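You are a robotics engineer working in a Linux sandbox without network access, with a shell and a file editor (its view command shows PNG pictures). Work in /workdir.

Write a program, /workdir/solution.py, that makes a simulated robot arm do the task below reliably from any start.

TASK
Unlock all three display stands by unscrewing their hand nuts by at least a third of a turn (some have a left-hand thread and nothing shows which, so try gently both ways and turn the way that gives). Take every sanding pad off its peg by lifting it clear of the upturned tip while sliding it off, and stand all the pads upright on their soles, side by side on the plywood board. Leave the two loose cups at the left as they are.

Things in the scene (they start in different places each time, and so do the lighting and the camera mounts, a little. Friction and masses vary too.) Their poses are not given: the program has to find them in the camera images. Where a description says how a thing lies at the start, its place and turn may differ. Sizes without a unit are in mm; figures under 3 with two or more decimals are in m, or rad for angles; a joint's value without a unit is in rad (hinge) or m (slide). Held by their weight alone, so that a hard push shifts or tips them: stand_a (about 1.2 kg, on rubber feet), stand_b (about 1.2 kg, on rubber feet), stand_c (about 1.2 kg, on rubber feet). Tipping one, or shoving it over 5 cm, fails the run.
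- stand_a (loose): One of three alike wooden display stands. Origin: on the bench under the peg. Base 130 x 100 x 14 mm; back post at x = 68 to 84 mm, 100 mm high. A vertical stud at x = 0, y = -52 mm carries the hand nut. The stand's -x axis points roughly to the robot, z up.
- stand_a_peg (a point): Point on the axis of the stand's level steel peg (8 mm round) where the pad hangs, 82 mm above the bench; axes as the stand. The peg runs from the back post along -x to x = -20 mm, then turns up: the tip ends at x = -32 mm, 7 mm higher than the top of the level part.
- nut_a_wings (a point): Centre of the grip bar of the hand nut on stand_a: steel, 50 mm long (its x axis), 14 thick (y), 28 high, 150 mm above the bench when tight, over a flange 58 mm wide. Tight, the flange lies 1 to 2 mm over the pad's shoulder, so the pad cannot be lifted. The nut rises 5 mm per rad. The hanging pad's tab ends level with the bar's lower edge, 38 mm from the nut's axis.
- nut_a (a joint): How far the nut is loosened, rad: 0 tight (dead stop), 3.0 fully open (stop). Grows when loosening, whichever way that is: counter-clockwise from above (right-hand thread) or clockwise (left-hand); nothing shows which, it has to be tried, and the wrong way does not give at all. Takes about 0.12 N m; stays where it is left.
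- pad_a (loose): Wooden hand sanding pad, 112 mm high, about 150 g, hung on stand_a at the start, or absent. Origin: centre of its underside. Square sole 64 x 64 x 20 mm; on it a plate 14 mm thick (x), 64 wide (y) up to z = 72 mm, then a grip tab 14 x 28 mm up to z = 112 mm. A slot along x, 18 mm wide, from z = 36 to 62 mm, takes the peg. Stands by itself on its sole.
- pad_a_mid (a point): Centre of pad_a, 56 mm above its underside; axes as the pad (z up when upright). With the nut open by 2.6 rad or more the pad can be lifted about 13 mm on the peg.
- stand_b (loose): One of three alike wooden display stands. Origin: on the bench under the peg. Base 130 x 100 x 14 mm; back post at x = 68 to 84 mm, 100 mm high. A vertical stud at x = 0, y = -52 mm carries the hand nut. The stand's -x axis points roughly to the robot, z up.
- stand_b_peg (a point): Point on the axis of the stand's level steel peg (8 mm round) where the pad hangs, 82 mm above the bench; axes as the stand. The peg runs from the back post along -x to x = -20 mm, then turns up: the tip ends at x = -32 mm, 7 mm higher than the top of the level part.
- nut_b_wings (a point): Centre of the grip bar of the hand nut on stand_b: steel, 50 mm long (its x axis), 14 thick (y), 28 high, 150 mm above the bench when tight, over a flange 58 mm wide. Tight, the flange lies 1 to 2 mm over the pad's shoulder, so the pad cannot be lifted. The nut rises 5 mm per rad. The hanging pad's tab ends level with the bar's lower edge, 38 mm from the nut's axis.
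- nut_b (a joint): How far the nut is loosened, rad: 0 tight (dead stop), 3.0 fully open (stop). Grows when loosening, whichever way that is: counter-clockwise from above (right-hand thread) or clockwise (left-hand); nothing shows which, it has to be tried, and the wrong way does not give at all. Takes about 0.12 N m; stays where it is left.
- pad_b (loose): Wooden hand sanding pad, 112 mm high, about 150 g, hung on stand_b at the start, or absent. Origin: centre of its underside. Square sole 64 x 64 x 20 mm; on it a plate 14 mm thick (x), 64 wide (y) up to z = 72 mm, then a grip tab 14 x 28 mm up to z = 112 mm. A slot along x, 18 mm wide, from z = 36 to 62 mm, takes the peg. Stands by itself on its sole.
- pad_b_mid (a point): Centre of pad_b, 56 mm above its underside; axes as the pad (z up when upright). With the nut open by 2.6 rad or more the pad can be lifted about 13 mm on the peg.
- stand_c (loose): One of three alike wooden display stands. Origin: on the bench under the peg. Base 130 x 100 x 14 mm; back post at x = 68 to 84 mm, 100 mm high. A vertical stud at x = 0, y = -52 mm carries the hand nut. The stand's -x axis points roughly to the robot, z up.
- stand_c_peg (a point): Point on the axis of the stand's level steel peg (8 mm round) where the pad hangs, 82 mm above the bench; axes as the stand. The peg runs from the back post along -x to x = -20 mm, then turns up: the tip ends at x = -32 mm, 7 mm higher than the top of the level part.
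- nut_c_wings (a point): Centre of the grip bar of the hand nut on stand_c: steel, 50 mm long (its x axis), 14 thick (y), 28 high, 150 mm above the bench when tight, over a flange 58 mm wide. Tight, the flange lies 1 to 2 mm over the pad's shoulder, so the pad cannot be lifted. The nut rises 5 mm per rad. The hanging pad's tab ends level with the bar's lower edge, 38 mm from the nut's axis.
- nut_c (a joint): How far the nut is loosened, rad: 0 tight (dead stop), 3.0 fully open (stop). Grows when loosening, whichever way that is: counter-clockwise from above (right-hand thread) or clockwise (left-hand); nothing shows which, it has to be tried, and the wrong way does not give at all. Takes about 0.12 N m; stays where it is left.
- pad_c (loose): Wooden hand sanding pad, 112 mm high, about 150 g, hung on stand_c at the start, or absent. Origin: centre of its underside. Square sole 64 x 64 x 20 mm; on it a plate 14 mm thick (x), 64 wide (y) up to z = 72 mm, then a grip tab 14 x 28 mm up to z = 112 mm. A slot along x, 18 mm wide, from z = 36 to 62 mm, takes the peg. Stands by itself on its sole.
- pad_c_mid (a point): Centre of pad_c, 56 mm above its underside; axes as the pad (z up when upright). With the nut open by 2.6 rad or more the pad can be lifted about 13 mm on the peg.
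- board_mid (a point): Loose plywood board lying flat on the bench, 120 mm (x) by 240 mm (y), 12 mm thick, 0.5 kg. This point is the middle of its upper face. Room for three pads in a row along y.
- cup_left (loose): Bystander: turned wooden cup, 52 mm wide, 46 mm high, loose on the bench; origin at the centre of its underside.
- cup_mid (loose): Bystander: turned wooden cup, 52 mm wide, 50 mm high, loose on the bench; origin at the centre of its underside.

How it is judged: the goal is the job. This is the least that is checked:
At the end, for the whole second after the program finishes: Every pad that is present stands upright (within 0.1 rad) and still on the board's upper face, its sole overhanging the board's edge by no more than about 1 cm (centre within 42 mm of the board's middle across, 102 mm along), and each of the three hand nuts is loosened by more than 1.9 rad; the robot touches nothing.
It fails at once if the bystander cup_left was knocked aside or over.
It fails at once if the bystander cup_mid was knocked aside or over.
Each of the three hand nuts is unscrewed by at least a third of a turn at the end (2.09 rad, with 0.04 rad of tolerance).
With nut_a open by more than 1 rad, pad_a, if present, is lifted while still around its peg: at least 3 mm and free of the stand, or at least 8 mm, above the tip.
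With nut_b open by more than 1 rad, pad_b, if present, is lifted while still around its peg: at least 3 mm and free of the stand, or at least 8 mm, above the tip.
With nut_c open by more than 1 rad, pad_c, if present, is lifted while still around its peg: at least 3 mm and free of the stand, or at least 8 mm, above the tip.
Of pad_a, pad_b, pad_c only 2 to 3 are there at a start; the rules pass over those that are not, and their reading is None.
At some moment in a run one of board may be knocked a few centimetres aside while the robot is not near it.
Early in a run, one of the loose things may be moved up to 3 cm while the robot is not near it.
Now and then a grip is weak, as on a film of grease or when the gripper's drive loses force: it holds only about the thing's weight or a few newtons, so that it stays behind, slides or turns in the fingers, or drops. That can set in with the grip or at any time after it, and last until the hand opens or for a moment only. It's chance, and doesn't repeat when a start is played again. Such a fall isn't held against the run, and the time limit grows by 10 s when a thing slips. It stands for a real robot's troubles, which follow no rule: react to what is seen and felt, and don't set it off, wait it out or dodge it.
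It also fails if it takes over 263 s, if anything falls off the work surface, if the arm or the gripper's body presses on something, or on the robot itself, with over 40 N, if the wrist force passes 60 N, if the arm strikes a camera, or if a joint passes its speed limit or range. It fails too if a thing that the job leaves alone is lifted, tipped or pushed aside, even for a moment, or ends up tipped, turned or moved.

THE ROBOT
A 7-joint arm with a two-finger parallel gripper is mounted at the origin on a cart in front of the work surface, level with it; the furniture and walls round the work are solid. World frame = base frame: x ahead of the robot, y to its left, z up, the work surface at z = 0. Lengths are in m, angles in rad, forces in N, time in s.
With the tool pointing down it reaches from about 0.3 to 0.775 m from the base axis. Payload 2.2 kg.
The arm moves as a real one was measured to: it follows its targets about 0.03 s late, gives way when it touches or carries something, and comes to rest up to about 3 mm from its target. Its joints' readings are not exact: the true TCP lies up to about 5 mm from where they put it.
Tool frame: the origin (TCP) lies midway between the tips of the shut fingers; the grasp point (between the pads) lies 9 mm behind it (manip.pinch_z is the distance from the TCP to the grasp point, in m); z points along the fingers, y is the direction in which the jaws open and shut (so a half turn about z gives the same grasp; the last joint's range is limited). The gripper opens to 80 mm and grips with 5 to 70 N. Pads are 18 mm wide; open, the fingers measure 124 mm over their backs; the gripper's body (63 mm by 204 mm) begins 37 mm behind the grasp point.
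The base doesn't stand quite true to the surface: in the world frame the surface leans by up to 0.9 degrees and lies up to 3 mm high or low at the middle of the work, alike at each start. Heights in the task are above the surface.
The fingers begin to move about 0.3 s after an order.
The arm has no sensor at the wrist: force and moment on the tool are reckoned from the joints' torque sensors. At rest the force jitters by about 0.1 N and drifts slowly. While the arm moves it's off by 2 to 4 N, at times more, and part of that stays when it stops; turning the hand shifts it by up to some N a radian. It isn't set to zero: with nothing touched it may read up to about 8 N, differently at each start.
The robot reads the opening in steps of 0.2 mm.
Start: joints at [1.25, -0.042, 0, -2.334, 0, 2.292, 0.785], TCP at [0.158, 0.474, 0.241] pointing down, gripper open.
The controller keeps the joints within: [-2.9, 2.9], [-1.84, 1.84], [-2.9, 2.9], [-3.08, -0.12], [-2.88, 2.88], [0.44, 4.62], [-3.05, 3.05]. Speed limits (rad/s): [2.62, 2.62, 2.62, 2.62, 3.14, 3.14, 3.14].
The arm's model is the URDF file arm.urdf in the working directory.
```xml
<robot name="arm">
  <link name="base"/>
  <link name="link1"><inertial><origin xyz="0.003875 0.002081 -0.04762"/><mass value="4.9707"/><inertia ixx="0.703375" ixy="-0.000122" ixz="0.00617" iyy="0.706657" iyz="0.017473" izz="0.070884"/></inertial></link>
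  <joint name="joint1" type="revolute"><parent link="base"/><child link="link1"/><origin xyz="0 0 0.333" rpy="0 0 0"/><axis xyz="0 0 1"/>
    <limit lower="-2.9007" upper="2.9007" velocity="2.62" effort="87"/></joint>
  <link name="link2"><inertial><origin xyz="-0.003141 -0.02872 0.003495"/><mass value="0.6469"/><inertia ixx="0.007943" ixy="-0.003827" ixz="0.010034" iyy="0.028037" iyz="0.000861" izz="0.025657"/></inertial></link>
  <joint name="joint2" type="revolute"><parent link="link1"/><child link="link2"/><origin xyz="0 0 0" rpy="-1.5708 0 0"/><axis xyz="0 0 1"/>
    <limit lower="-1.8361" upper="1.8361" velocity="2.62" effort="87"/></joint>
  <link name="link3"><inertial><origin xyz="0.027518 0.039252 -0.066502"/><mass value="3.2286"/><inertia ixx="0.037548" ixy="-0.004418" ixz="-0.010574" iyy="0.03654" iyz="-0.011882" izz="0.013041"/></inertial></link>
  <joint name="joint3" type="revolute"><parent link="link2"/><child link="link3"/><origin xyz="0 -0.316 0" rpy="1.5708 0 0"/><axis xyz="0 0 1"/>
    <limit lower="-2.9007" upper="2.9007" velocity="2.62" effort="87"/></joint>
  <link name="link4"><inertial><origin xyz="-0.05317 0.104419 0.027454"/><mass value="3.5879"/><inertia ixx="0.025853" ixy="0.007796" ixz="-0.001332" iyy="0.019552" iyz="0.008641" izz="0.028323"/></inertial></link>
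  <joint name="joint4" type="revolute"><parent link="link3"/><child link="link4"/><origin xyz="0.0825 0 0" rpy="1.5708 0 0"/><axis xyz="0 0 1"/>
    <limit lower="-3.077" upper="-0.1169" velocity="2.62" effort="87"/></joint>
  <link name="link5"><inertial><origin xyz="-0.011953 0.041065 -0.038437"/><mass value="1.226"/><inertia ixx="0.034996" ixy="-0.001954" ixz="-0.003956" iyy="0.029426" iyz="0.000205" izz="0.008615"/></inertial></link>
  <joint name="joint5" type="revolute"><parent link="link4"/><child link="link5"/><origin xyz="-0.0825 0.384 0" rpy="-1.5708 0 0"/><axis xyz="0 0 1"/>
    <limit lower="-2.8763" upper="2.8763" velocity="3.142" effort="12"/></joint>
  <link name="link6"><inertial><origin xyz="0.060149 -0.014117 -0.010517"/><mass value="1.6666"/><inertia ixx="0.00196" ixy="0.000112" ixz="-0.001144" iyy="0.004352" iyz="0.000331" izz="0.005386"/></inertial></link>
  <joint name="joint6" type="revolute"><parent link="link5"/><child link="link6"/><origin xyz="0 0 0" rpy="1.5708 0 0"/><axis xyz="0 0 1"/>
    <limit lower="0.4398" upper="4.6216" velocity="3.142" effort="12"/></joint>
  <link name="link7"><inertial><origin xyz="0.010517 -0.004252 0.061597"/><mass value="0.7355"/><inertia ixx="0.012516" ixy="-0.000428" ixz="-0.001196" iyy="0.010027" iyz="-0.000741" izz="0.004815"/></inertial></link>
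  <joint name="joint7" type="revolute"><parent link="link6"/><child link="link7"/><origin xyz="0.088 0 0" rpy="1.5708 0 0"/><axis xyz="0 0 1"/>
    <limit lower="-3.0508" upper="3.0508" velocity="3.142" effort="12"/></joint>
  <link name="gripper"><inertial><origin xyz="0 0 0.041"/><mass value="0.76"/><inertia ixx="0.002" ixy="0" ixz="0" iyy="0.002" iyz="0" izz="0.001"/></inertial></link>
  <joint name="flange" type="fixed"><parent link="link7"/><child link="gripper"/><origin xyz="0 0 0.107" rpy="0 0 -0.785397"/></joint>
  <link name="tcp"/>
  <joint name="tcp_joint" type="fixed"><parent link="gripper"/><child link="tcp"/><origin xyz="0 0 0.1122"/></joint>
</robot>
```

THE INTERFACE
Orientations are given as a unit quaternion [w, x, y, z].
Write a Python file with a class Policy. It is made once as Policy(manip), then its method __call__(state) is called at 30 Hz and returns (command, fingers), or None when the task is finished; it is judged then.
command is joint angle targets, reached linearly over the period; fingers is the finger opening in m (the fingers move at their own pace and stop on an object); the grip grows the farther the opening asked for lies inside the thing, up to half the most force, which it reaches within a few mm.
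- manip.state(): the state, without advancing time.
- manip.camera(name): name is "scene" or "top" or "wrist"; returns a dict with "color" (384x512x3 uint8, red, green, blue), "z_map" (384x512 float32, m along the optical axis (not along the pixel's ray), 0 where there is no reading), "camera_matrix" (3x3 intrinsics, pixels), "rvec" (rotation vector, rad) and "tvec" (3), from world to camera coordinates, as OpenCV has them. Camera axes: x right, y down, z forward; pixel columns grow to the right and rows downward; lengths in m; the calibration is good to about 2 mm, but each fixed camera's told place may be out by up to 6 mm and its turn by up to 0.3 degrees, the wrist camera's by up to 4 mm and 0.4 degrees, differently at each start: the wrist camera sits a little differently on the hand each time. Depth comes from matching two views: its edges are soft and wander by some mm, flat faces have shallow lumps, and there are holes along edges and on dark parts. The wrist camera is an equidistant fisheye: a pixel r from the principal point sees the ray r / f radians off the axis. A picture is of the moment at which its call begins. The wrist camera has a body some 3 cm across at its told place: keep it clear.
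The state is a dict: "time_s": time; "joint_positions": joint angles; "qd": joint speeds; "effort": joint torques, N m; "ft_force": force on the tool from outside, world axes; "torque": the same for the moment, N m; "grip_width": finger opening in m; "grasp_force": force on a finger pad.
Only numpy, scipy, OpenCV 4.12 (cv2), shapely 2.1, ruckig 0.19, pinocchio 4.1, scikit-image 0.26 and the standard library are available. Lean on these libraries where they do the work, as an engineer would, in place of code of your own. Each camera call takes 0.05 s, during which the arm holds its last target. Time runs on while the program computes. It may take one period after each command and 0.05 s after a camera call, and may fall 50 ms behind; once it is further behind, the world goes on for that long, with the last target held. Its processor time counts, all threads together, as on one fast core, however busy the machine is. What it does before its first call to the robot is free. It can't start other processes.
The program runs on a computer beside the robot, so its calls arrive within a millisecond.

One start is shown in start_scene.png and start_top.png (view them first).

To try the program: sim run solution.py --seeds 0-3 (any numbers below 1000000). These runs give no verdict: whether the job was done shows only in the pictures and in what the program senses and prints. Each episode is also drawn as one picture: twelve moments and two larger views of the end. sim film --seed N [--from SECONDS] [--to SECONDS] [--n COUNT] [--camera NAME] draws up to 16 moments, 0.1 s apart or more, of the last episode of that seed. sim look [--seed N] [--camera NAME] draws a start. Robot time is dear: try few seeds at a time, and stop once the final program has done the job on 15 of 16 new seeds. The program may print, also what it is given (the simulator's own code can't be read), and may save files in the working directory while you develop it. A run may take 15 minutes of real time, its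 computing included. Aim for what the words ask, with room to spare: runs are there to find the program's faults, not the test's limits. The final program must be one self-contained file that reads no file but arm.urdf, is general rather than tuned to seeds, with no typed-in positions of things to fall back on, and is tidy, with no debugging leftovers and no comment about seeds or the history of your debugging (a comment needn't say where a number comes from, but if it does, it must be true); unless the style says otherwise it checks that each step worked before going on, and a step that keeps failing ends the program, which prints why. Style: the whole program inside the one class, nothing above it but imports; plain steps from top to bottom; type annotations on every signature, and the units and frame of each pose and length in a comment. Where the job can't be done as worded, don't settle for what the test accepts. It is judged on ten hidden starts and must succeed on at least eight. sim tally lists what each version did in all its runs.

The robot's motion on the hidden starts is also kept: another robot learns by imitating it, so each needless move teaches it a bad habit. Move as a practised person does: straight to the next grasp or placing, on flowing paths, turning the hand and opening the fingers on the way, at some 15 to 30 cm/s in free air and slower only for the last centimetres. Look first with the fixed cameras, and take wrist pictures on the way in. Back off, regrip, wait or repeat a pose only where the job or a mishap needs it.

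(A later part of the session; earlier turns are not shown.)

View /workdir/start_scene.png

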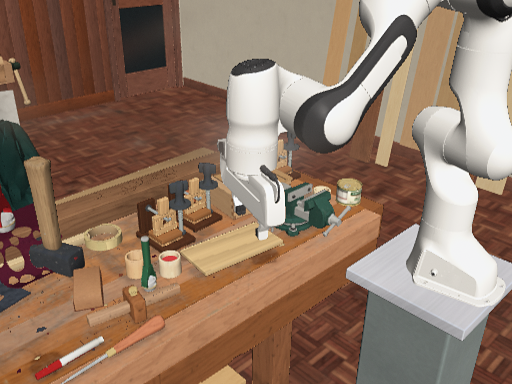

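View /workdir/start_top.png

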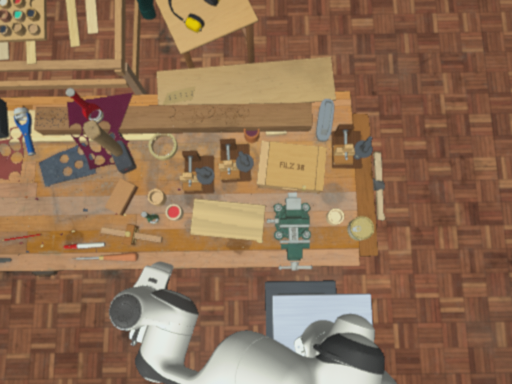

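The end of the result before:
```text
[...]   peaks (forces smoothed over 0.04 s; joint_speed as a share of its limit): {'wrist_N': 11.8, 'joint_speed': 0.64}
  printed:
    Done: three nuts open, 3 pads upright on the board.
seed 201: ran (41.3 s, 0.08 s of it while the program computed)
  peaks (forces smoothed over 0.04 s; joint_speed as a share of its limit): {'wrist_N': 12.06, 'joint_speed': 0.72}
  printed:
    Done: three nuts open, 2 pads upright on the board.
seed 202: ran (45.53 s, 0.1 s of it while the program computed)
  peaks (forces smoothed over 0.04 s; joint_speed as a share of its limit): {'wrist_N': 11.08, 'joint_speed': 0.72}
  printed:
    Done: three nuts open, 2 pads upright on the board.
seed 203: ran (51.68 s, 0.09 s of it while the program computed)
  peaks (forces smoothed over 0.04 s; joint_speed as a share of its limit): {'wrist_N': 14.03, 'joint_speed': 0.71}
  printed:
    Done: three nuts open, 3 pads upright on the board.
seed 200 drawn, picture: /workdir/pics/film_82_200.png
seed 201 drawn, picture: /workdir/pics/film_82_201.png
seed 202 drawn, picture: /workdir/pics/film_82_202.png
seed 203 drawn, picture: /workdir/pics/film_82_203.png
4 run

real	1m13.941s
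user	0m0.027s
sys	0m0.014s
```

View /workdir/pics/film_82_200.png

```bash
cd /workdir && sed -n 285,755p solution.py
```

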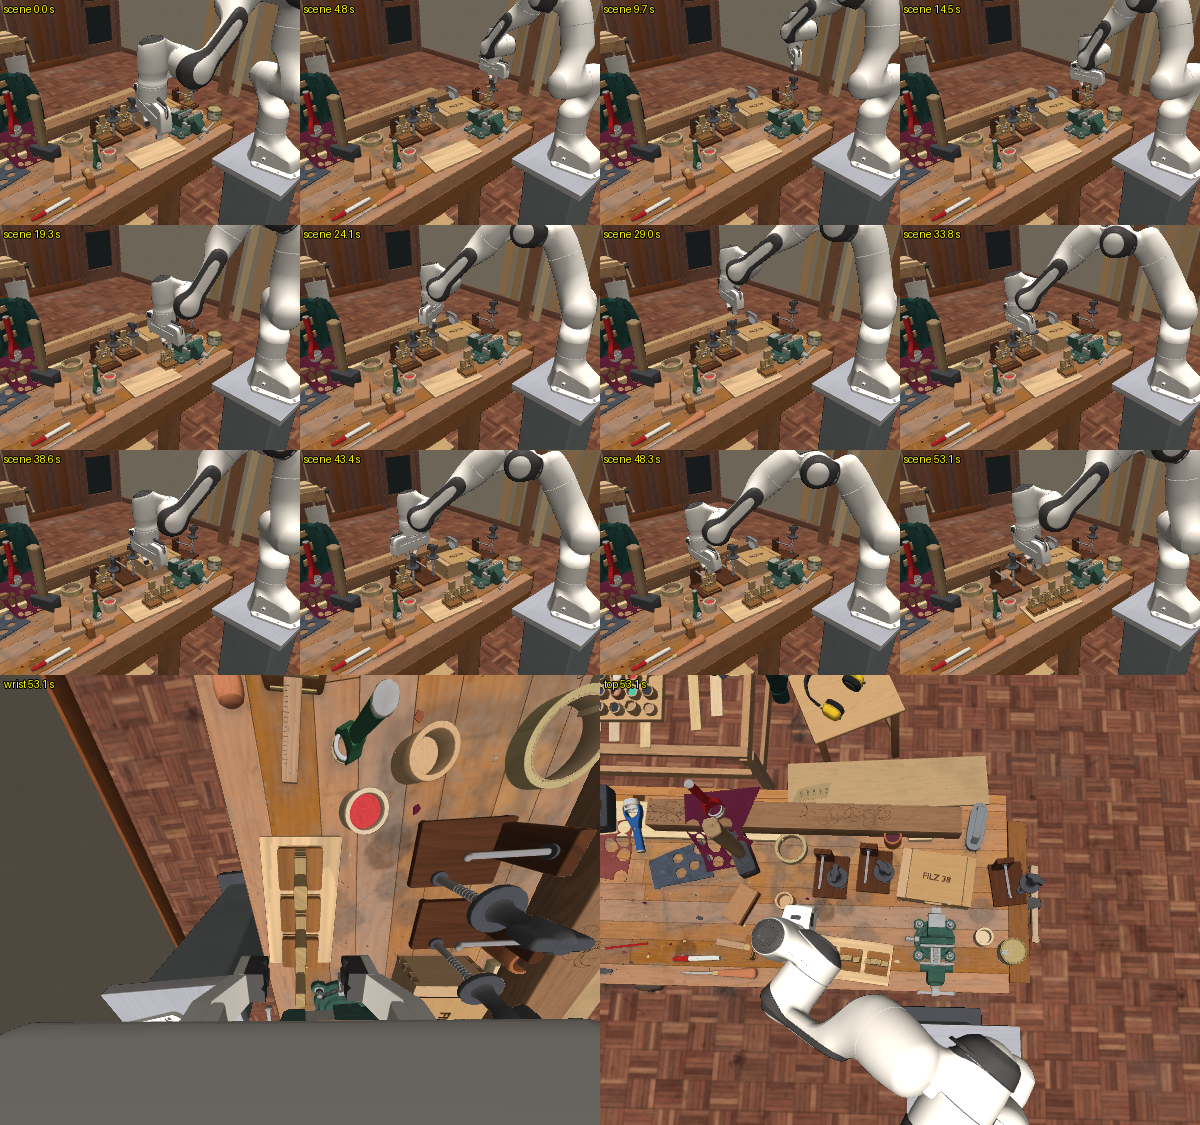

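```text
        If something stands close in front, the pad swerves or tips its sole up to climb over it.
        """
        here = self._pose_at(self.goal) * self.held
        obstacles = self._within(obstacles, here.translation, 0.12)
        exits, scores = [], []
        # Stand frame: height and pitch of the sole, and its swerve.
        for (z, pitch), y in product(((0.050, 0), (0.063, 0), (0.077, 0.35)), np.linspace(-0.03, 0.03, 5)):
            exits.append(stand.pose * pin.SE3(pin.rpy.rpyToMatrix(0, pitch, 0), np.array([-0.081, y, z])))
            room = min(self._clearance(self.PAD_ROOM, pin.SE3.Interpolate(here, exits[-1], share), obstacles)
                       for share in (0.3, 0.6, 1.0))
            scores.append(min(room, 0.016) - 0.1 * (abs(y) + z))
        yield from self._move(exits[np.argmax(scores)] * self.held.inverse(), 0.15, blend=0.01, push=9.0)

    def _carry(self, place: pin.SE3, obstacles: np.ndarray) -> Generator:
        """Takes the held pad to just above a pose, no higher than the things between ask."""
        hover = self._pose([0, 0, 0.034]) * place
        target = hover * self.held.inverse()
        start = self._samples(self.PAD, self._pose_at(self.goal) * self.held)
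        end = self._samples(self.PAD, hover)
        leaning = self.held.rotation[2, 2] > -0.9  # such a hand reaches out low beside the pad
        lane = shapely.MultiPoint(np.vstack([start, end])[:, :2]).convex_hull
        crossed = shapely.contains_xy(lane.buffer(0.1 if leaning else 0.01), obstacles[:, :2])
        climb = obstacles[crossed, 2].max(initial=0) + 0.025 - end[:, 2].min()  # m above the hover
        if abs(self._coordinates(target)[3] - self.goal[3]) > 0.5:
            climb = max(climb, 0.025)  # the turning hand's body has to pass over the nuts
        if climb > 0.012 or start[:, 2].min() < 0.04:
            over = self._pose([0, 0, max(climb, 0)]) * target
            rise = over.translation[2] - self.goal[2]  # m
            yield from self._rise(over.translation[2], blend=np.clip(0.6 * rise, 0.01, 0.04))
            yield from self._move(over, blend=0.045)
        yield from self._move(target, blend=0.004)

    def _set_down(self, along: float, obstacles: np.ndarray) -> Generator:
        """Looks at board and grip once more, stands the pad down and sees that it stands."""
        cloud = self._cloud("wrist")
        self._see_board(cloud)
        self._see_held_pad(cloud)
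        place = self._place_for_held(along, obstacles)
        target = place * self.held.inverse()
        yield from self._line_up(self._pose([0, 0, 0.030]) * target)
        yield from self._move(self._pose([0, 0, -0.001]) * target, speed=0.08, blend=0.005, push=10.0)
        self.held, self.fingers = None, self.OPEN  # the fingers start to open as the pad lands
        with suppress(self.Mishap):  # over the last millimetres, resistance is the board
            yield from self._follow(push=5.0)
        yield from self._release()
        pad, seen = self._fit(self.PAD, place, self._cloud("wrist"), range(6))
        if seen < 60 or not self._stands_on_board(pad):
            raise self.Mishap("the pad does not stand on the board")
        self.placed.append(self.board.inverse() * pad)
        yield from self._withdraw()

    def _place_for_held(self, along: float, obstacles: np.ndarray) -> pin.SE3:
        """Pose for the pad in the hand at board frame y = along."""
        place = self._choose_place(along, self.held, obstacles)[0]
        if place is None:
            raise self.Mishap("the board cannot be reached with this grip")
        return place

    def _choose_place(self, along: float, held: pin.SE3,
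                      obstacles: np.ndarray) -> tuple[pin.SE3 | None, float]:
        """Pad pose in the row that leaves the hand room (None if out of reach), and that room (m)."""
        obstacles = np.vstack([obstacles, self._known_points(None)])
        obstacles = self._within(obstacles, self.board.translation, 0.35)
        options = []
        # Board frame, m: the first pad may move up the row if something juts over the board's end.
        line = min(self.placed[-1].translation[0], 0) if self.placed else 0
        for x, dy in product((0, -0.01, -0.02), (0,) if self.placed else (0, 0.007, 0.014, 0.021, 0.028)):
            spot = self.board * self._pose([x, along + dy, 0])
            squeeze = 0 if self.placed else max(0.004 - self._clearance(self.PAD_ROOM, spot, obstacles), 0)
            for quarter in range(4):
                place = spot * self._pose([0, 0, 0], quarter * np.pi / 2)
                tool = place * held.inverse()
                twist = abs(self._coordinates(tool)[3] - self.goal[3])
                options.append((0.003 * twist + 0.1 * (abs(x - line) + dy) + squeeze, place, tool))
        best, best_room, best_score = None, -np.inf, -np.inf
        for cost, place, tool in sorted(options, key=itemgetter(0)):
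            if 0.012 - cost <= best_score:
                break
            room = min(self._hand_room(tool, obstacles, place.translation[2]), 0.012)
            if room - cost > best_score and self._reachable(tool):
                best, best_room, best_score = place, room, room - cost
        return best, best_room

    def _stands_on_board(self, pad: pin.SE3) -> bool:
        """Whether a pad at this pose is upright, with its sole on the board."""
        offset = np.abs(self.board.actInv(pad.translation))  # m, board frame
        return pad.rotation[2, 2] > np.cos(0.08) and bool(np.all(offset < [0.034, 0.094, 0.007]))

    def _in_place(self, pad: pin.SE3, along: float) -> bool:
        """Whether a pad stands squarely on the board at board frame y = along."""
        miss = self.board.actInv(pad.translation)[1] - along  # m
        askew = self._wrap(self._yaw(pad) - self._yaw(self.board), np.pi / 2)
        return self._stands_on_board(pad) and abs(miss) < 0.006 and abs(askew) < 0.15

    def _check_row(self) -> Generator:
        """Looks along the row as the hand comes to rest, and mends what has been upset."""
        for _ in range(self.TRIES):
            yield from self._follow()
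            cloud = self._cloud("wrist")
            self._see_board(cloud)
            for index, pose in enumerate(self.placed):
                pad, seen = self._fit(self.PAD, self.board * pose, cloud, (0, 1, 2, 5))
                if seen < 120 or not self._stands_on_board(pad):
                    break
            else:
                return
            along = self.placed.pop(index).translation[1]
            yield from self._deliver(None, along, pad.translation)
        raise RuntimeError("the pads do not stay on the board")

    # ---------------------------------------------------------------- a fallen pad

    def _search(self, near: np.ndarray) -> Generator[Any, None, tuple[pin.SE3, np.ndarray]]:
        """Looks down on where a pad fell, if need be from two sides; returns it and the points seen."""
        for yaw in (self.goal[3], self.goal[3] - 2.0):
            yield from self._move(self._pose_at(np.r_[near[:2], max(self.goal[2], 0.25), yaw, 0, 0]))
            cloud = self._cloud("wrist")
            self._see_board(cloud)
            pad = self._see_fallen_pad(cloud, near)
            if pad is not None:
                return pad, cloud
        raise RuntimeError("a fallen pad is nowhere to be seen")

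    def _pick_up(self, pad: pin.SE3, grip: pin.SE3) -> Generator:
        """Takes a grip (tool pose, pad frame) on a fallen pad and lifts it free."""
        before = pad * grip * self._pose([0, 0, -0.035])
        above = pin.SE3(before.rotation, np.r_[before.translation[:2], self.goal[2]])
        yield from self._move(above, blend=0.02)
        yield from self._move(before, blend=0.01)
        yield from self._grasp(pad * grip, speed=0.06)
        self.held = self._tool().inverse() * pad
        yield from self._shift([0, 0, 0.012], speed=0.08, blend=0.002, push=12.0)

        # From under a peg or a nut the pad has to be drawn out before it can rise.
        for stand in self.stands:
            x, y, z = self._samples(self.PAD, stand.pose.inverse() * pad).T  # stand frame
            under = (np.abs(x) < 0.04) & (np.abs(y + 0.038) < 0.045) & (z < 0.08)
            if under.any():
                out = stand.pose.rotation @ [-0.043 - x[under].max(), 0, 0]
                yield from self._shift(out, speed=0.1, blend=0.003, push=10.0)

    def _lay_on_board(self, pad: pin.SE3, obstacles: np.ndarray,
                      along: float) -> Generator[Any, None, np.ndarray]:
        """Lifts a hemmed-in pad out by its sole and lays it on the board; returns where."""
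        grip = self._choose_grip(pad, self._sole_grips(), obstacles, None)
        if grip is None:
            raise RuntimeError("a fallen pad lies where the hand cannot grip it")
        lay = self._choose_lay(pad, grip, obstacles, along)
        yield from self._pick_up(pad, grip)
        yield from self._carry(lay, obstacles)
        with suppress(self.Mishap):  # resistance is the board
            yield from self._move(lay * self.held.inverse(), speed=0.04, push=6.0)
        self.held = None
        yield from self._release()
        yield from self._withdraw()
        return (lay * grip).translation

    def _choose_lay(self, pad: pin.SE3, grip: pin.SE3, obstacles: np.ndarray, along: float) -> pin.SE3:
        """Pose for a pad lying on the board from which it can be stood at board frame y = along."""
        # Pad frame: the directions that point up when it lies on one of its four sides.
        ups = np.array([[0, 1, 0], [0, -1, 0], [0.965, 0, -0.262], [-0.965, 0, -0.262]])
        up = pad.rotation @ ups[np.argmax(ups @ pad.rotation[2])]
        level = pin.Quaternion.FromTwoVectors(up, np.array([0, 0, 1.0])).matrix() @ pad.rotation
        lying = pin.SE3(level, level @ [0, 0, -0.05])  # with its middle at the world's origin
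        z = 0.001 - self._samples(self.PAD, lying)[:, 2].min()  # m, board frame, like x and y
        turns = np.array([0, 1, -1, 2, -2, 3, -3, 4]) * np.pi / 4
        for x, y, turn in product((0, -0.03), (0, 0.06, -0.06), turns):
            lay = self.board * self._pose([x, y, z], turn) * lying
            if (self._clearance(self.PAD, lay, obstacles) < 0.012
                    or self._clearance(self.HAND, lay * grip, obstacles) < 0.005
                    or not self._reachable(lay * grip)):
                continue
            if self._choose_grip(lay, self._standing_grips(lay), obstacles, along, 0.001) is not None:
                return lay
        raise RuntimeError("there is no room to turn a fallen pad upright")

    def _sole_grips(self) -> list[pin.SE3]:
        """Tool poses (pad frame) across the sole's four edges, with the fingers clear of the plate."""
        plate = self._samples(self.PAD[1:2], self._pose([0, 0, 0.016]))  # pad frame, at finger height
        outward = pin.SE3(pin.rpy.rpyToMatrix(np.pi / 2, 0, 0), np.array([0, 0, 0.01]))
        grips = [self._pose([0, 0, 0], quarter * np.pi / 2) * outward * self._pinch(yaw, lean, [x, 0, 0.023])
                 for quarter, yaw, lean, x
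                 in product(range(4), (0, np.pi), np.linspace(-0.6, 0.6, 5), (0, -0.022, 0.022))]
        return [grip for grip in grips if self._clearance(self.HAND[:2], grip, plate) > 0.002]

    def _standing_grips(self, pad: pin.SE3) -> list[pin.SE3]:
        """Tool poses (pad frame) on the tab or the plate's edges, which leave the sole free."""
        grips = []
        for quarter, lean in product(range(4), np.linspace(-1.2, 1.2, 13)):
            yaw = quarter * np.pi / 2
            sideways = np.array([np.cos(yaw), np.sin(yaw), 0])  # pad frame, along the jaws' faces
            raised = 0.006 * (pad.rotation[2] @ sideways) * sideways  # keeps the tips off the bench
            grips.append(self._pinch(yaw, lean, raised + [0, 0, self.TAB_GRASP - 0.012 * abs(lean)]))
            if quarter % 2 and abs(lean) > 0.5:
                grips.append(self._pinch(yaw, lean, 0.023 * np.sign(lean) * sideways + [0, 0, 0.06]))
        return grips

    def _choose_grip(self, pad: pin.SE3, grips: list[pin.SE3], obstacles: np.ndarray,
                     along: float | None, least: float = -0.002) -> pin.SE3 | None:
        """The grip (pad frame) with most room for the hand, if one has more than least (m).

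        Unless along is None, the room for setting the pad down at that board frame y counts too.
        """
        floor = self._samples(self.PAD, pad)[:, 2].min()  # m, world z
        options = []
        for grip in grips:
            tilt, lean = np.arccos(np.clip([-(pad * grip).rotation[2, 2], -grip.rotation[2, 2]], -1, 1))
            twist = abs(self._coordinates(pad * grip)[3] - self.goal[3])
            if tilt < 1.1:
                options.append((0.003 * (tilt ** 2 + lean ** 2) + 0.0005 * twist, grip))
        best, best_score = None, -np.inf
        for cost, grip in sorted(options, key=itemgetter(0)):
            if 0.008 - cost <= best_score:
                break
            tool = pad * grip
            path = [self._pose([0, 0, z]) * tool * self._pose([0, 0, -0.035]) for z in (0, 0.04, 0.08)]
            room = min(0.008, *(self._hand_room(pose, obstacles, floor) for pose in [tool] + path))
            if room > max(least, best_score + cost) and self._reachable(tool):
                if along is not None:
                    room = min(room, self._choose_place(along, grip.inverse(), obstacles)[1])
                if room > max(least, best_score + cost):
                    best, best_score = grip, room - cost
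        return best

    def _pinch(self, yaw: float, lean: float, point: Sequence[float]) -> pin.SE3:
        """Tool pose that pinches a point, both in the pad frame, leaning about the jaws' axis."""
        rotation = pin.rpy.rpyToMatrix(np.pi, lean, yaw)
        return pin.SE3(rotation, point + self.manip.pinch_z * rotation[:, 2])

    # ---------------------------------------------------------------- seeing

    def _cloud(self, name: str, with_hand: bool = False) -> np.ndarray:
        """Takes a picture and returns its points within the arm's reach.

        A wrist picture's points leave out soft edges and, as a rule, the hand.
        """
        picture = self.manip.camera(name)
        depth, matrix = picture["z_map"], picture["camera_matrix"]
        valid = depth > 0
        if name == "wrist":
            valid &= cv2.morphologyEx(depth, cv2.MORPH_GRADIENT, np.ones((3, 3))) < 0.05 * depth
            valid[::2, ::2] = valid[1::2, 1::2] = False
        rows, columns = np.nonzero(valid)
        rays = np.c_[(columns - matrix[0, 2]) / matrix[0, 0], (rows - matrix[1, 2]) / matrix[1, 1]]
        if name == "wrist":
            angle = np.maximum(np.hypot(*rays.T), 1e-9)
            rays *= (np.tan(angle) / angle)[:, None]
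        points = np.c_[rays, np.ones(len(rays))] * depth[valid][:, None]  # camera frame
        points = (points - np.ravel(picture["tvec"])) @ cv2.Rodrigues(picture["rvec"])[0]
        keep = (points[:, 2] > -0.04) & (np.hypot(points[:, 0], points[:, 1]) < 0.9)
        if name == "wrist" and not with_hand:
            tool = self._tool()
            points -= tool.rotation @ self.camera_shift
            x, y, z = self._apply(tool.inverse(), points).T  # tool frame
            beyond_jaw = np.abs(y) - self.state["grip_width"] / 2
            finger = (np.abs(x) < 0.016) & (beyond_jaw > -0.002) & (beyond_jaw < 0.03) & (z < 0.005)
            body = (np.abs(x) < 0.04) & (np.abs(y) < 0.11) & (z < -0.04)
            keep &= ~(finger | body)
        return points[keep]

    def _bench_z(self, cloud: np.ndarray) -> np.ndarray:
        """World z of the bench under each point, from a plane through the lowest level seen."""
        low = cloud[(cloud[:, 2] < 0.03) & (cloud[:, 0] > 0.2)][::11]
        if len(low) < 30:
            raise RuntimeError("the bench is not in view")
        design = np.c_[low[:, :2], np.ones(len(low))]
        plane = np.array([0, 0, np.percentile(low[:, 2], 25)])
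        for _ in range(5):
            on = np.abs(low[:, 2] - design @ plane) < 0.004
            plane = np.linalg.lstsq(design[on], low[on, 2])[0]
        return cloud[:, :2] @ plane[:2] + plane[2]

    def _calibrate_wrist_camera(self) -> None:
        """Finds how the camera sits on the hand from where it sees the fingers' 18 mm pads."""
        def commonest(values: np.ndarray) -> float:
            if len(values) < 20:
                raise RuntimeError("the wrist camera does not show the fingertips")
            close = np.abs(values - values[:, None]) < 0.0008
            return values[close[close.sum(axis=1).argmax()]].mean()

        points = self._apply(self._tool().inverse(), self._cloud("wrist", with_hand=True))
        shifts = []
        for side in (1, -1):
            corner = np.array([0.0088, side * self.state["grip_width"] / 2, -0.018])  # tool frame
            x, y, z = points[np.all(np.abs(points - corner + [0.008, 0, -0.008]) < 0.016, axis=1)].T
            flank = commonest(x)
            face = commonest(y[x < flank - 0.002])
            ledge = commonest(z[(x < flank - 0.002) & (np.abs(side * (y - face) - 0.004) < 0.002)])
            shifts.append([flank, face, ledge] - corner)
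        self.camera_shift = np.mean(shifts, axis=0)

    def _survey(self) -> None:
        """Finds the stands (listed from right to left), the board and the clutter from above."""
        cloud = np.vstack([self._cloud("top") for _ in range(2)])
        cloud[:, 2] -= self._bench_z(cloud)
        self._see_board(cloud)
        if self.board is None:
            raise RuntimeError("the board is not in view")
        raised = cloud[cloud[:, 2] > 0.027]
        tall = raised[raised[:, 2] > 0.08]

        # A nut is a patch at the bar's height with a flange around it and nothing above it.
        bars = tall[(tall[:, 2] > 0.143) & (tall[:, 2] < 0.18)]
        cell, corner = 0.005, np.array([-0.9, -0.9])  # m
        counts = ndimage.gaussian_filter(self._count(bars, corner, cell, 360), 1.5)
        spots = corner + cell * (peak_local_max(counts, 10, threshold_abs=0.3) + 0.5)
        scores = []
        for spot in spots:
            around = self._within(tall, spot, 0.045)[:, 2]
            clear = around.max() < 0.19 and 0.3 < np.hypot(*spot) < 0.78
            scores.append(clear * len(self._within(tall, spot, 0.028)))
        if np.sum(np.array(scores) > 200) < 3:
            raise RuntimeError("three stands are not in view")
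        nuts = spots[np.argsort(scores)[-3:]]
        for spot in nuts[np.argsort(nuts[:, 1])]:
            centre, bar = self._outline(self._within(bars, spot, 0.03))
            nut = np.r_[centre, self.BAR_TOP]
            pose = self._stand_pose(nut[:2], 0.0, raised, blur=0.022)
            x, y, z = self._apply(pose.inverse(), tall).T  # stand frame
            tab = (np.abs(x) < 0.02) & (np.abs(y - 0.005) < 0.015) & (z > 0.105)
            self.stands.append(SimpleNamespace(
                pose=pose, nut=nut, bar=bar, opened=0.0, has_pad=bool(tab.sum() > 10)))
            raised = raised[self._distances(np.vstack([self.STAND, self.PAD_ROOM]), pose, raised) > 0.012]
        arm = shapely.LineString([(0, 0), self.goal[:2]]).buffer(0.17)
        self.clutter = self._thin(raised[~shapely.contains_xy(arm, raised[:, :2])], 0.006)

    def _stand_pose(self, nut: np.ndarray, bench: float, cloud: np.ndarray, blur: float) -> pin.SE3:
        """Pose of the stand whose nut is at world x, y, on a bench at world z.

        The heading comes from the points within blur (m) of the height of the back post's top.
        """
        tops = self._within(cloud[np.abs(cloud[:, 2] - bench - 0.1) < blur], nut, 0.125)
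        tops = self._thin(tops * [1, 1, 0] + [0, 0, bench + 0.1], 0.002)
        poses = [self._pose(np.r_[nut, bench], yaw) * self._pose([0, 0.052, 0])
                 for yaw in np.arange(-0.6, 0.61, 0.1)]
        patches = [tops[self._distances(self.STAND[1:2], pose, tops) < 0.008] for pose in poses]
        post = max(patches, key=len)
        if len(post) < 10:
            raise RuntimeError("a stand's back post is not in view")
        dx, dy = self._outline(post)[0] - nut
        yaw = np.arctan2(dy, dx) - np.arctan2(0.052, 0.076)
        return self._pose(np.r_[nut, bench], yaw) * self._pose([0, 0.052, 0])

    def _see_nut(self, stand: SimpleNamespace, cloud: np.ndarray) -> None:
        """Updates the middle of the bar's top face, the bar's heading and the stand's place."""
        face = self._bar_face(stand, cloud)
        centre, stand.bar = self._outline(face)
        stand.pose = self._pose(np.r_[centre - stand.nut[:2], 0]) * stand.pose
        stand.nut = np.r_[centre, np.median(face[:, 2])]

    def _bar_face(self, stand: SimpleNamespace, cloud: np.ndarray) -> np.ndarray:
        """The points on the top face of a stand's nut."""
        high = cloud[np.abs(cloud[:, 2] - self.BAR_TOP - 0.007) < 0.02]
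        bar = self._within(high, stand.nut, 0.055)
        if len(bar) < 100:
            raise RuntimeError("a nut is not where it was seen")
        bar = self._within(high, np.median(bar, axis=0), 0.04)
        return bar[bar[:, 2] > np.percentile(bar[:, 2], 85) - 0.003]

    def _see_hanging_pad(self, stand: SimpleNamespace, cloud: np.ndarray) -> pin.SE3:
        """Updates the stand's pose and returns that of the pad on its peg."""
        bench = stand.nut[2] - self.BAR_TOP - self.NUT_LEAD * stand.opened  # m, world z
        stand.pose = self._stand_pose(stand.nut[:2], bench, cloud, blur=0.007)
        high = cloud[np.abs(cloud[:, 2] - bench - 0.138) < 0.011]
        x, y, _ = self._apply(stand.pose.inverse(), high).T  # stand frame
        tab = high[(np.abs(x - 0.005) < 0.055) & (np.abs(y) < 0.021)]
        if len(tab) < 60:
            stand.has_pad = False
            raise self.Mishap("the pad is no longer on its peg")
        face = tab[tab[:, 2] > np.percentile(tab[:, 2], 80) - 0.003]
        origin = np.r_[self._outline(face)[0], np.median(face[:, 2]) - 0.112]
        return pin.SE3(stand.pose.rotation, origin)

    def _see_held_pad(self, cloud: np.ndarray) -> None:
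        """Updates how the pad sits in the hand: it can slide down and swing between the jaws."""
        tool = self._tool()
        cloud = self._thin(self._within(cloud, (tool * self.held).act(np.array([0, 0, 0.05])), 0.08), 0.003)
        cloud = cloud[cloud[:, 2] > 0.02]
        sample = cloud[::1 + len(cloud) // 500]
        in_front = sample + 0.04 * (self._eye() - sample)  # seen to be empty
        # Guesses: slid down (m, world z) and swung (rad, about tool x and y).
        swings = [(0, 0), (0, 0.12), (0, -0.12), (0, 0.26), (0, -0.26), (0.15, 0), (-0.15, 0)]
        guesses = [self._pose([0, 0, -slide]) * tool * pin.exp6(np.r_[0, 0, 0, swing, 0.0]) * self.held
                   for slide, swing in product(np.arange(0, 0.022, 0.003), swings)]
        best = np.argmax([np.sum(np.abs(self._distances(self.PAD, guess, sample)) < 0.0025)
                          - 2 * np.sum(self._distances(self.PAD, guess, in_front) < -0.002)
                          for guess in guesses])
        jaws = int(np.argmax(np.abs(self.held.rotation[1, :2])))  # pad axis along which they shut
        free = (1 - jaws, 2, 3 + jaws) if best < 3 * len(swings) else range(6)
        pad, seen = self._fit(self.PAD, guesses[best], cloud, free)
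        if seen < 60:
            raise self.Mishap("the pad is not seen in the hand")
        self.held = tool.inverse() * pad

    def _see_fallen_pad(self, cloud: np.ndarray, near: np.ndarray) -> pin.SE3 | None:
        """Pose of the pad among the points that nothing known accounts for, if it is there."""
        new = self._thin(self._within(cloud[cloud[:, 2] > 0.006], near, 0.22), 0.003)
        board = (np.array([[0, 0, -0.006, 0.06, 0.12, 0.003]]), self.board)
        for boxes, pose in self._known_shapes(None) + [board]:
            new = new[self._distances(boxes, pose, new) > 0.007]
        above = [cKDTree(self.clutter).query(new + [0, 0, z])[0] for z in np.arange(0, 0.11, 0.015)]
        clear = new[np.min(above, axis=0) > 0.012]
        for boxes, pose in self._known_shapes(None):
            clear = clear[self._distances(boxes[-3:], pose, clear) > 0.016]
        if len(clear) < 60:
            return None
        crowd = cKDTree(clear).query_ball_point(clear, 0.04, return_length=True)
        middle = self._within(clear, clear[crowd.argmax()], 0.06).mean(axis=0)
        clear = self._within(clear, middle, 0.1)

        # A right pose has many points on it, and the camera does not see through it.
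        eye = self._eye()
        ranges = np.linalg.norm(cloud - eye, axis=1)
        sight = cKDTree((cloud - eye) / ranges[:, None])
        best, best_score = None, 100
        for (roll, pitch), yaw in product(((0, 0), (np.pi / 2, 0), (0, 1.83)), np.arange(9) * 2 * np.pi / 9):
            rotation = pin.rpy.rpyToMatrix(roll, pitch, yaw)
            guess = pin.SE3(rotation, middle - [0, 0, 0.01] - 0.035 * rotation[:, 2])
            guess = self._fit(self.PAD, guess, clear, range(6), margins=(0.05, 0.02))[0]
            pad = self._fit(self.PAD, guess, new, range(6))[0]
            rays = self._samples(self.PAD * [1, 1, 1, 0.85, 0.85, 0.85], pad) - eye
            lengths = np.linalg.norm(rays, axis=1)
            miss, index = sight.query(rays / lengths[:, None])
            seen_through = np.sum((miss < 0.005) & (ranges[index] > lengths + 0.008))
            score = np.sum(np.abs(self._distances(self.PAD, pad, clear)) < 0.002) - 4 * seen_through
            if score > best_score:
                best, best_score = pad, score
        if best is None:
            return None
        return self._fit(self.PAD, best, new, range(6), margins=(0.012, 0.008, 0.004))[0]

    def _see_board(self, cloud: np.ndarray) -> bool:
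        """Finds the rectangle with most board-high and least bench-high area; tells if it shows."""
        if self.board is None:
            centre, cell, reach, yaws = np.zeros(2), 0.005, 0.7, np.arange(-0.6, 0.61, 0.04)
        else:
            centre, cell, reach = self.board.translation[:2], 0.003, 0.08
            yaws = self._yaw(self.board) + np.arange(-0.3, 0.31, 0.02)
        size = round(2 * (reach + 0.13) / cell)
        middle, corner = (size - 1) / 2, centre - cell * size / 2
        close = np.abs(cloud[:, :2] - centre).max(axis=1) < cell * size / 2
        cloud, bench = cloud[close], self._bench_z(cloud)[close]
        height = cloud[:, 2] - bench
        level = np.abs(height - 0.012) < 0.005
        like, unlike = cloud[level], cloud[~level if self.board is None else height < 0.006]
        for stand in self.stands:
            like = like[self._distances(self.STAND[:1], stand.pose, like) > 0.008]
        votes = np.sign(self._count(like, corner, cell, size) - self._count(unlike, corner, cell, size))
        scores = np.array([cv2.blur(cv2.warpAffine(
            votes, cv2.getRotationMatrix2D((middle, middle), -np.degrees(yaw), 1), (size, size)),
            (round(0.24 / cell) | 1, round(0.12 / cell) | 1)) for yaw in yaws])
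        away = np.hypot(*np.indices((size, size)) - middle) * cell / reach
        scores -= np.where(away > 1, 1, 0.02 * away)  # with an edge hidden, it has not moved
        if scores.max() < 0.2:
            return False
        turn, row, column = np.nonzero(scores > scores.max() - 0.003)
        spot = np.mean((row - middle + 1j * (column - middle)) * np.exp(1j * yaws[turn])) * cell
        centre = centre + [spot.real, spot.imag]
        z = bench[np.argmin(np.abs(cloud[:, :2] - centre).sum(axis=1))] + 0.012
        board = self._pose(np.r_[centre, z], yaws[turn].mean())

        # Pads ride along when the board is knocked; a small change is only a better view of it.
        if self.placed and abs(spot) < 0.01 and abs(self._yaw(self.board.inverse() * board)) < 0.05:
            self.placed = [board.inverse() * self.board * pose for pose in self.placed]
        self.board = board
        return True

    def _obstacles(self, cloud: np.ndarray, pad: pin.SE3, own: SimpleNamespace | None) -> np.ndarray:
        """Points on all that stands on the bench, but for a pad and the stand it hangs on."""
        seen = self._thin(cloud[cloud[:, 2] > 0.027][::2], 0.005)
        seen = seen[self._distances(self.PAD, pad, seen) > 0.01]
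```

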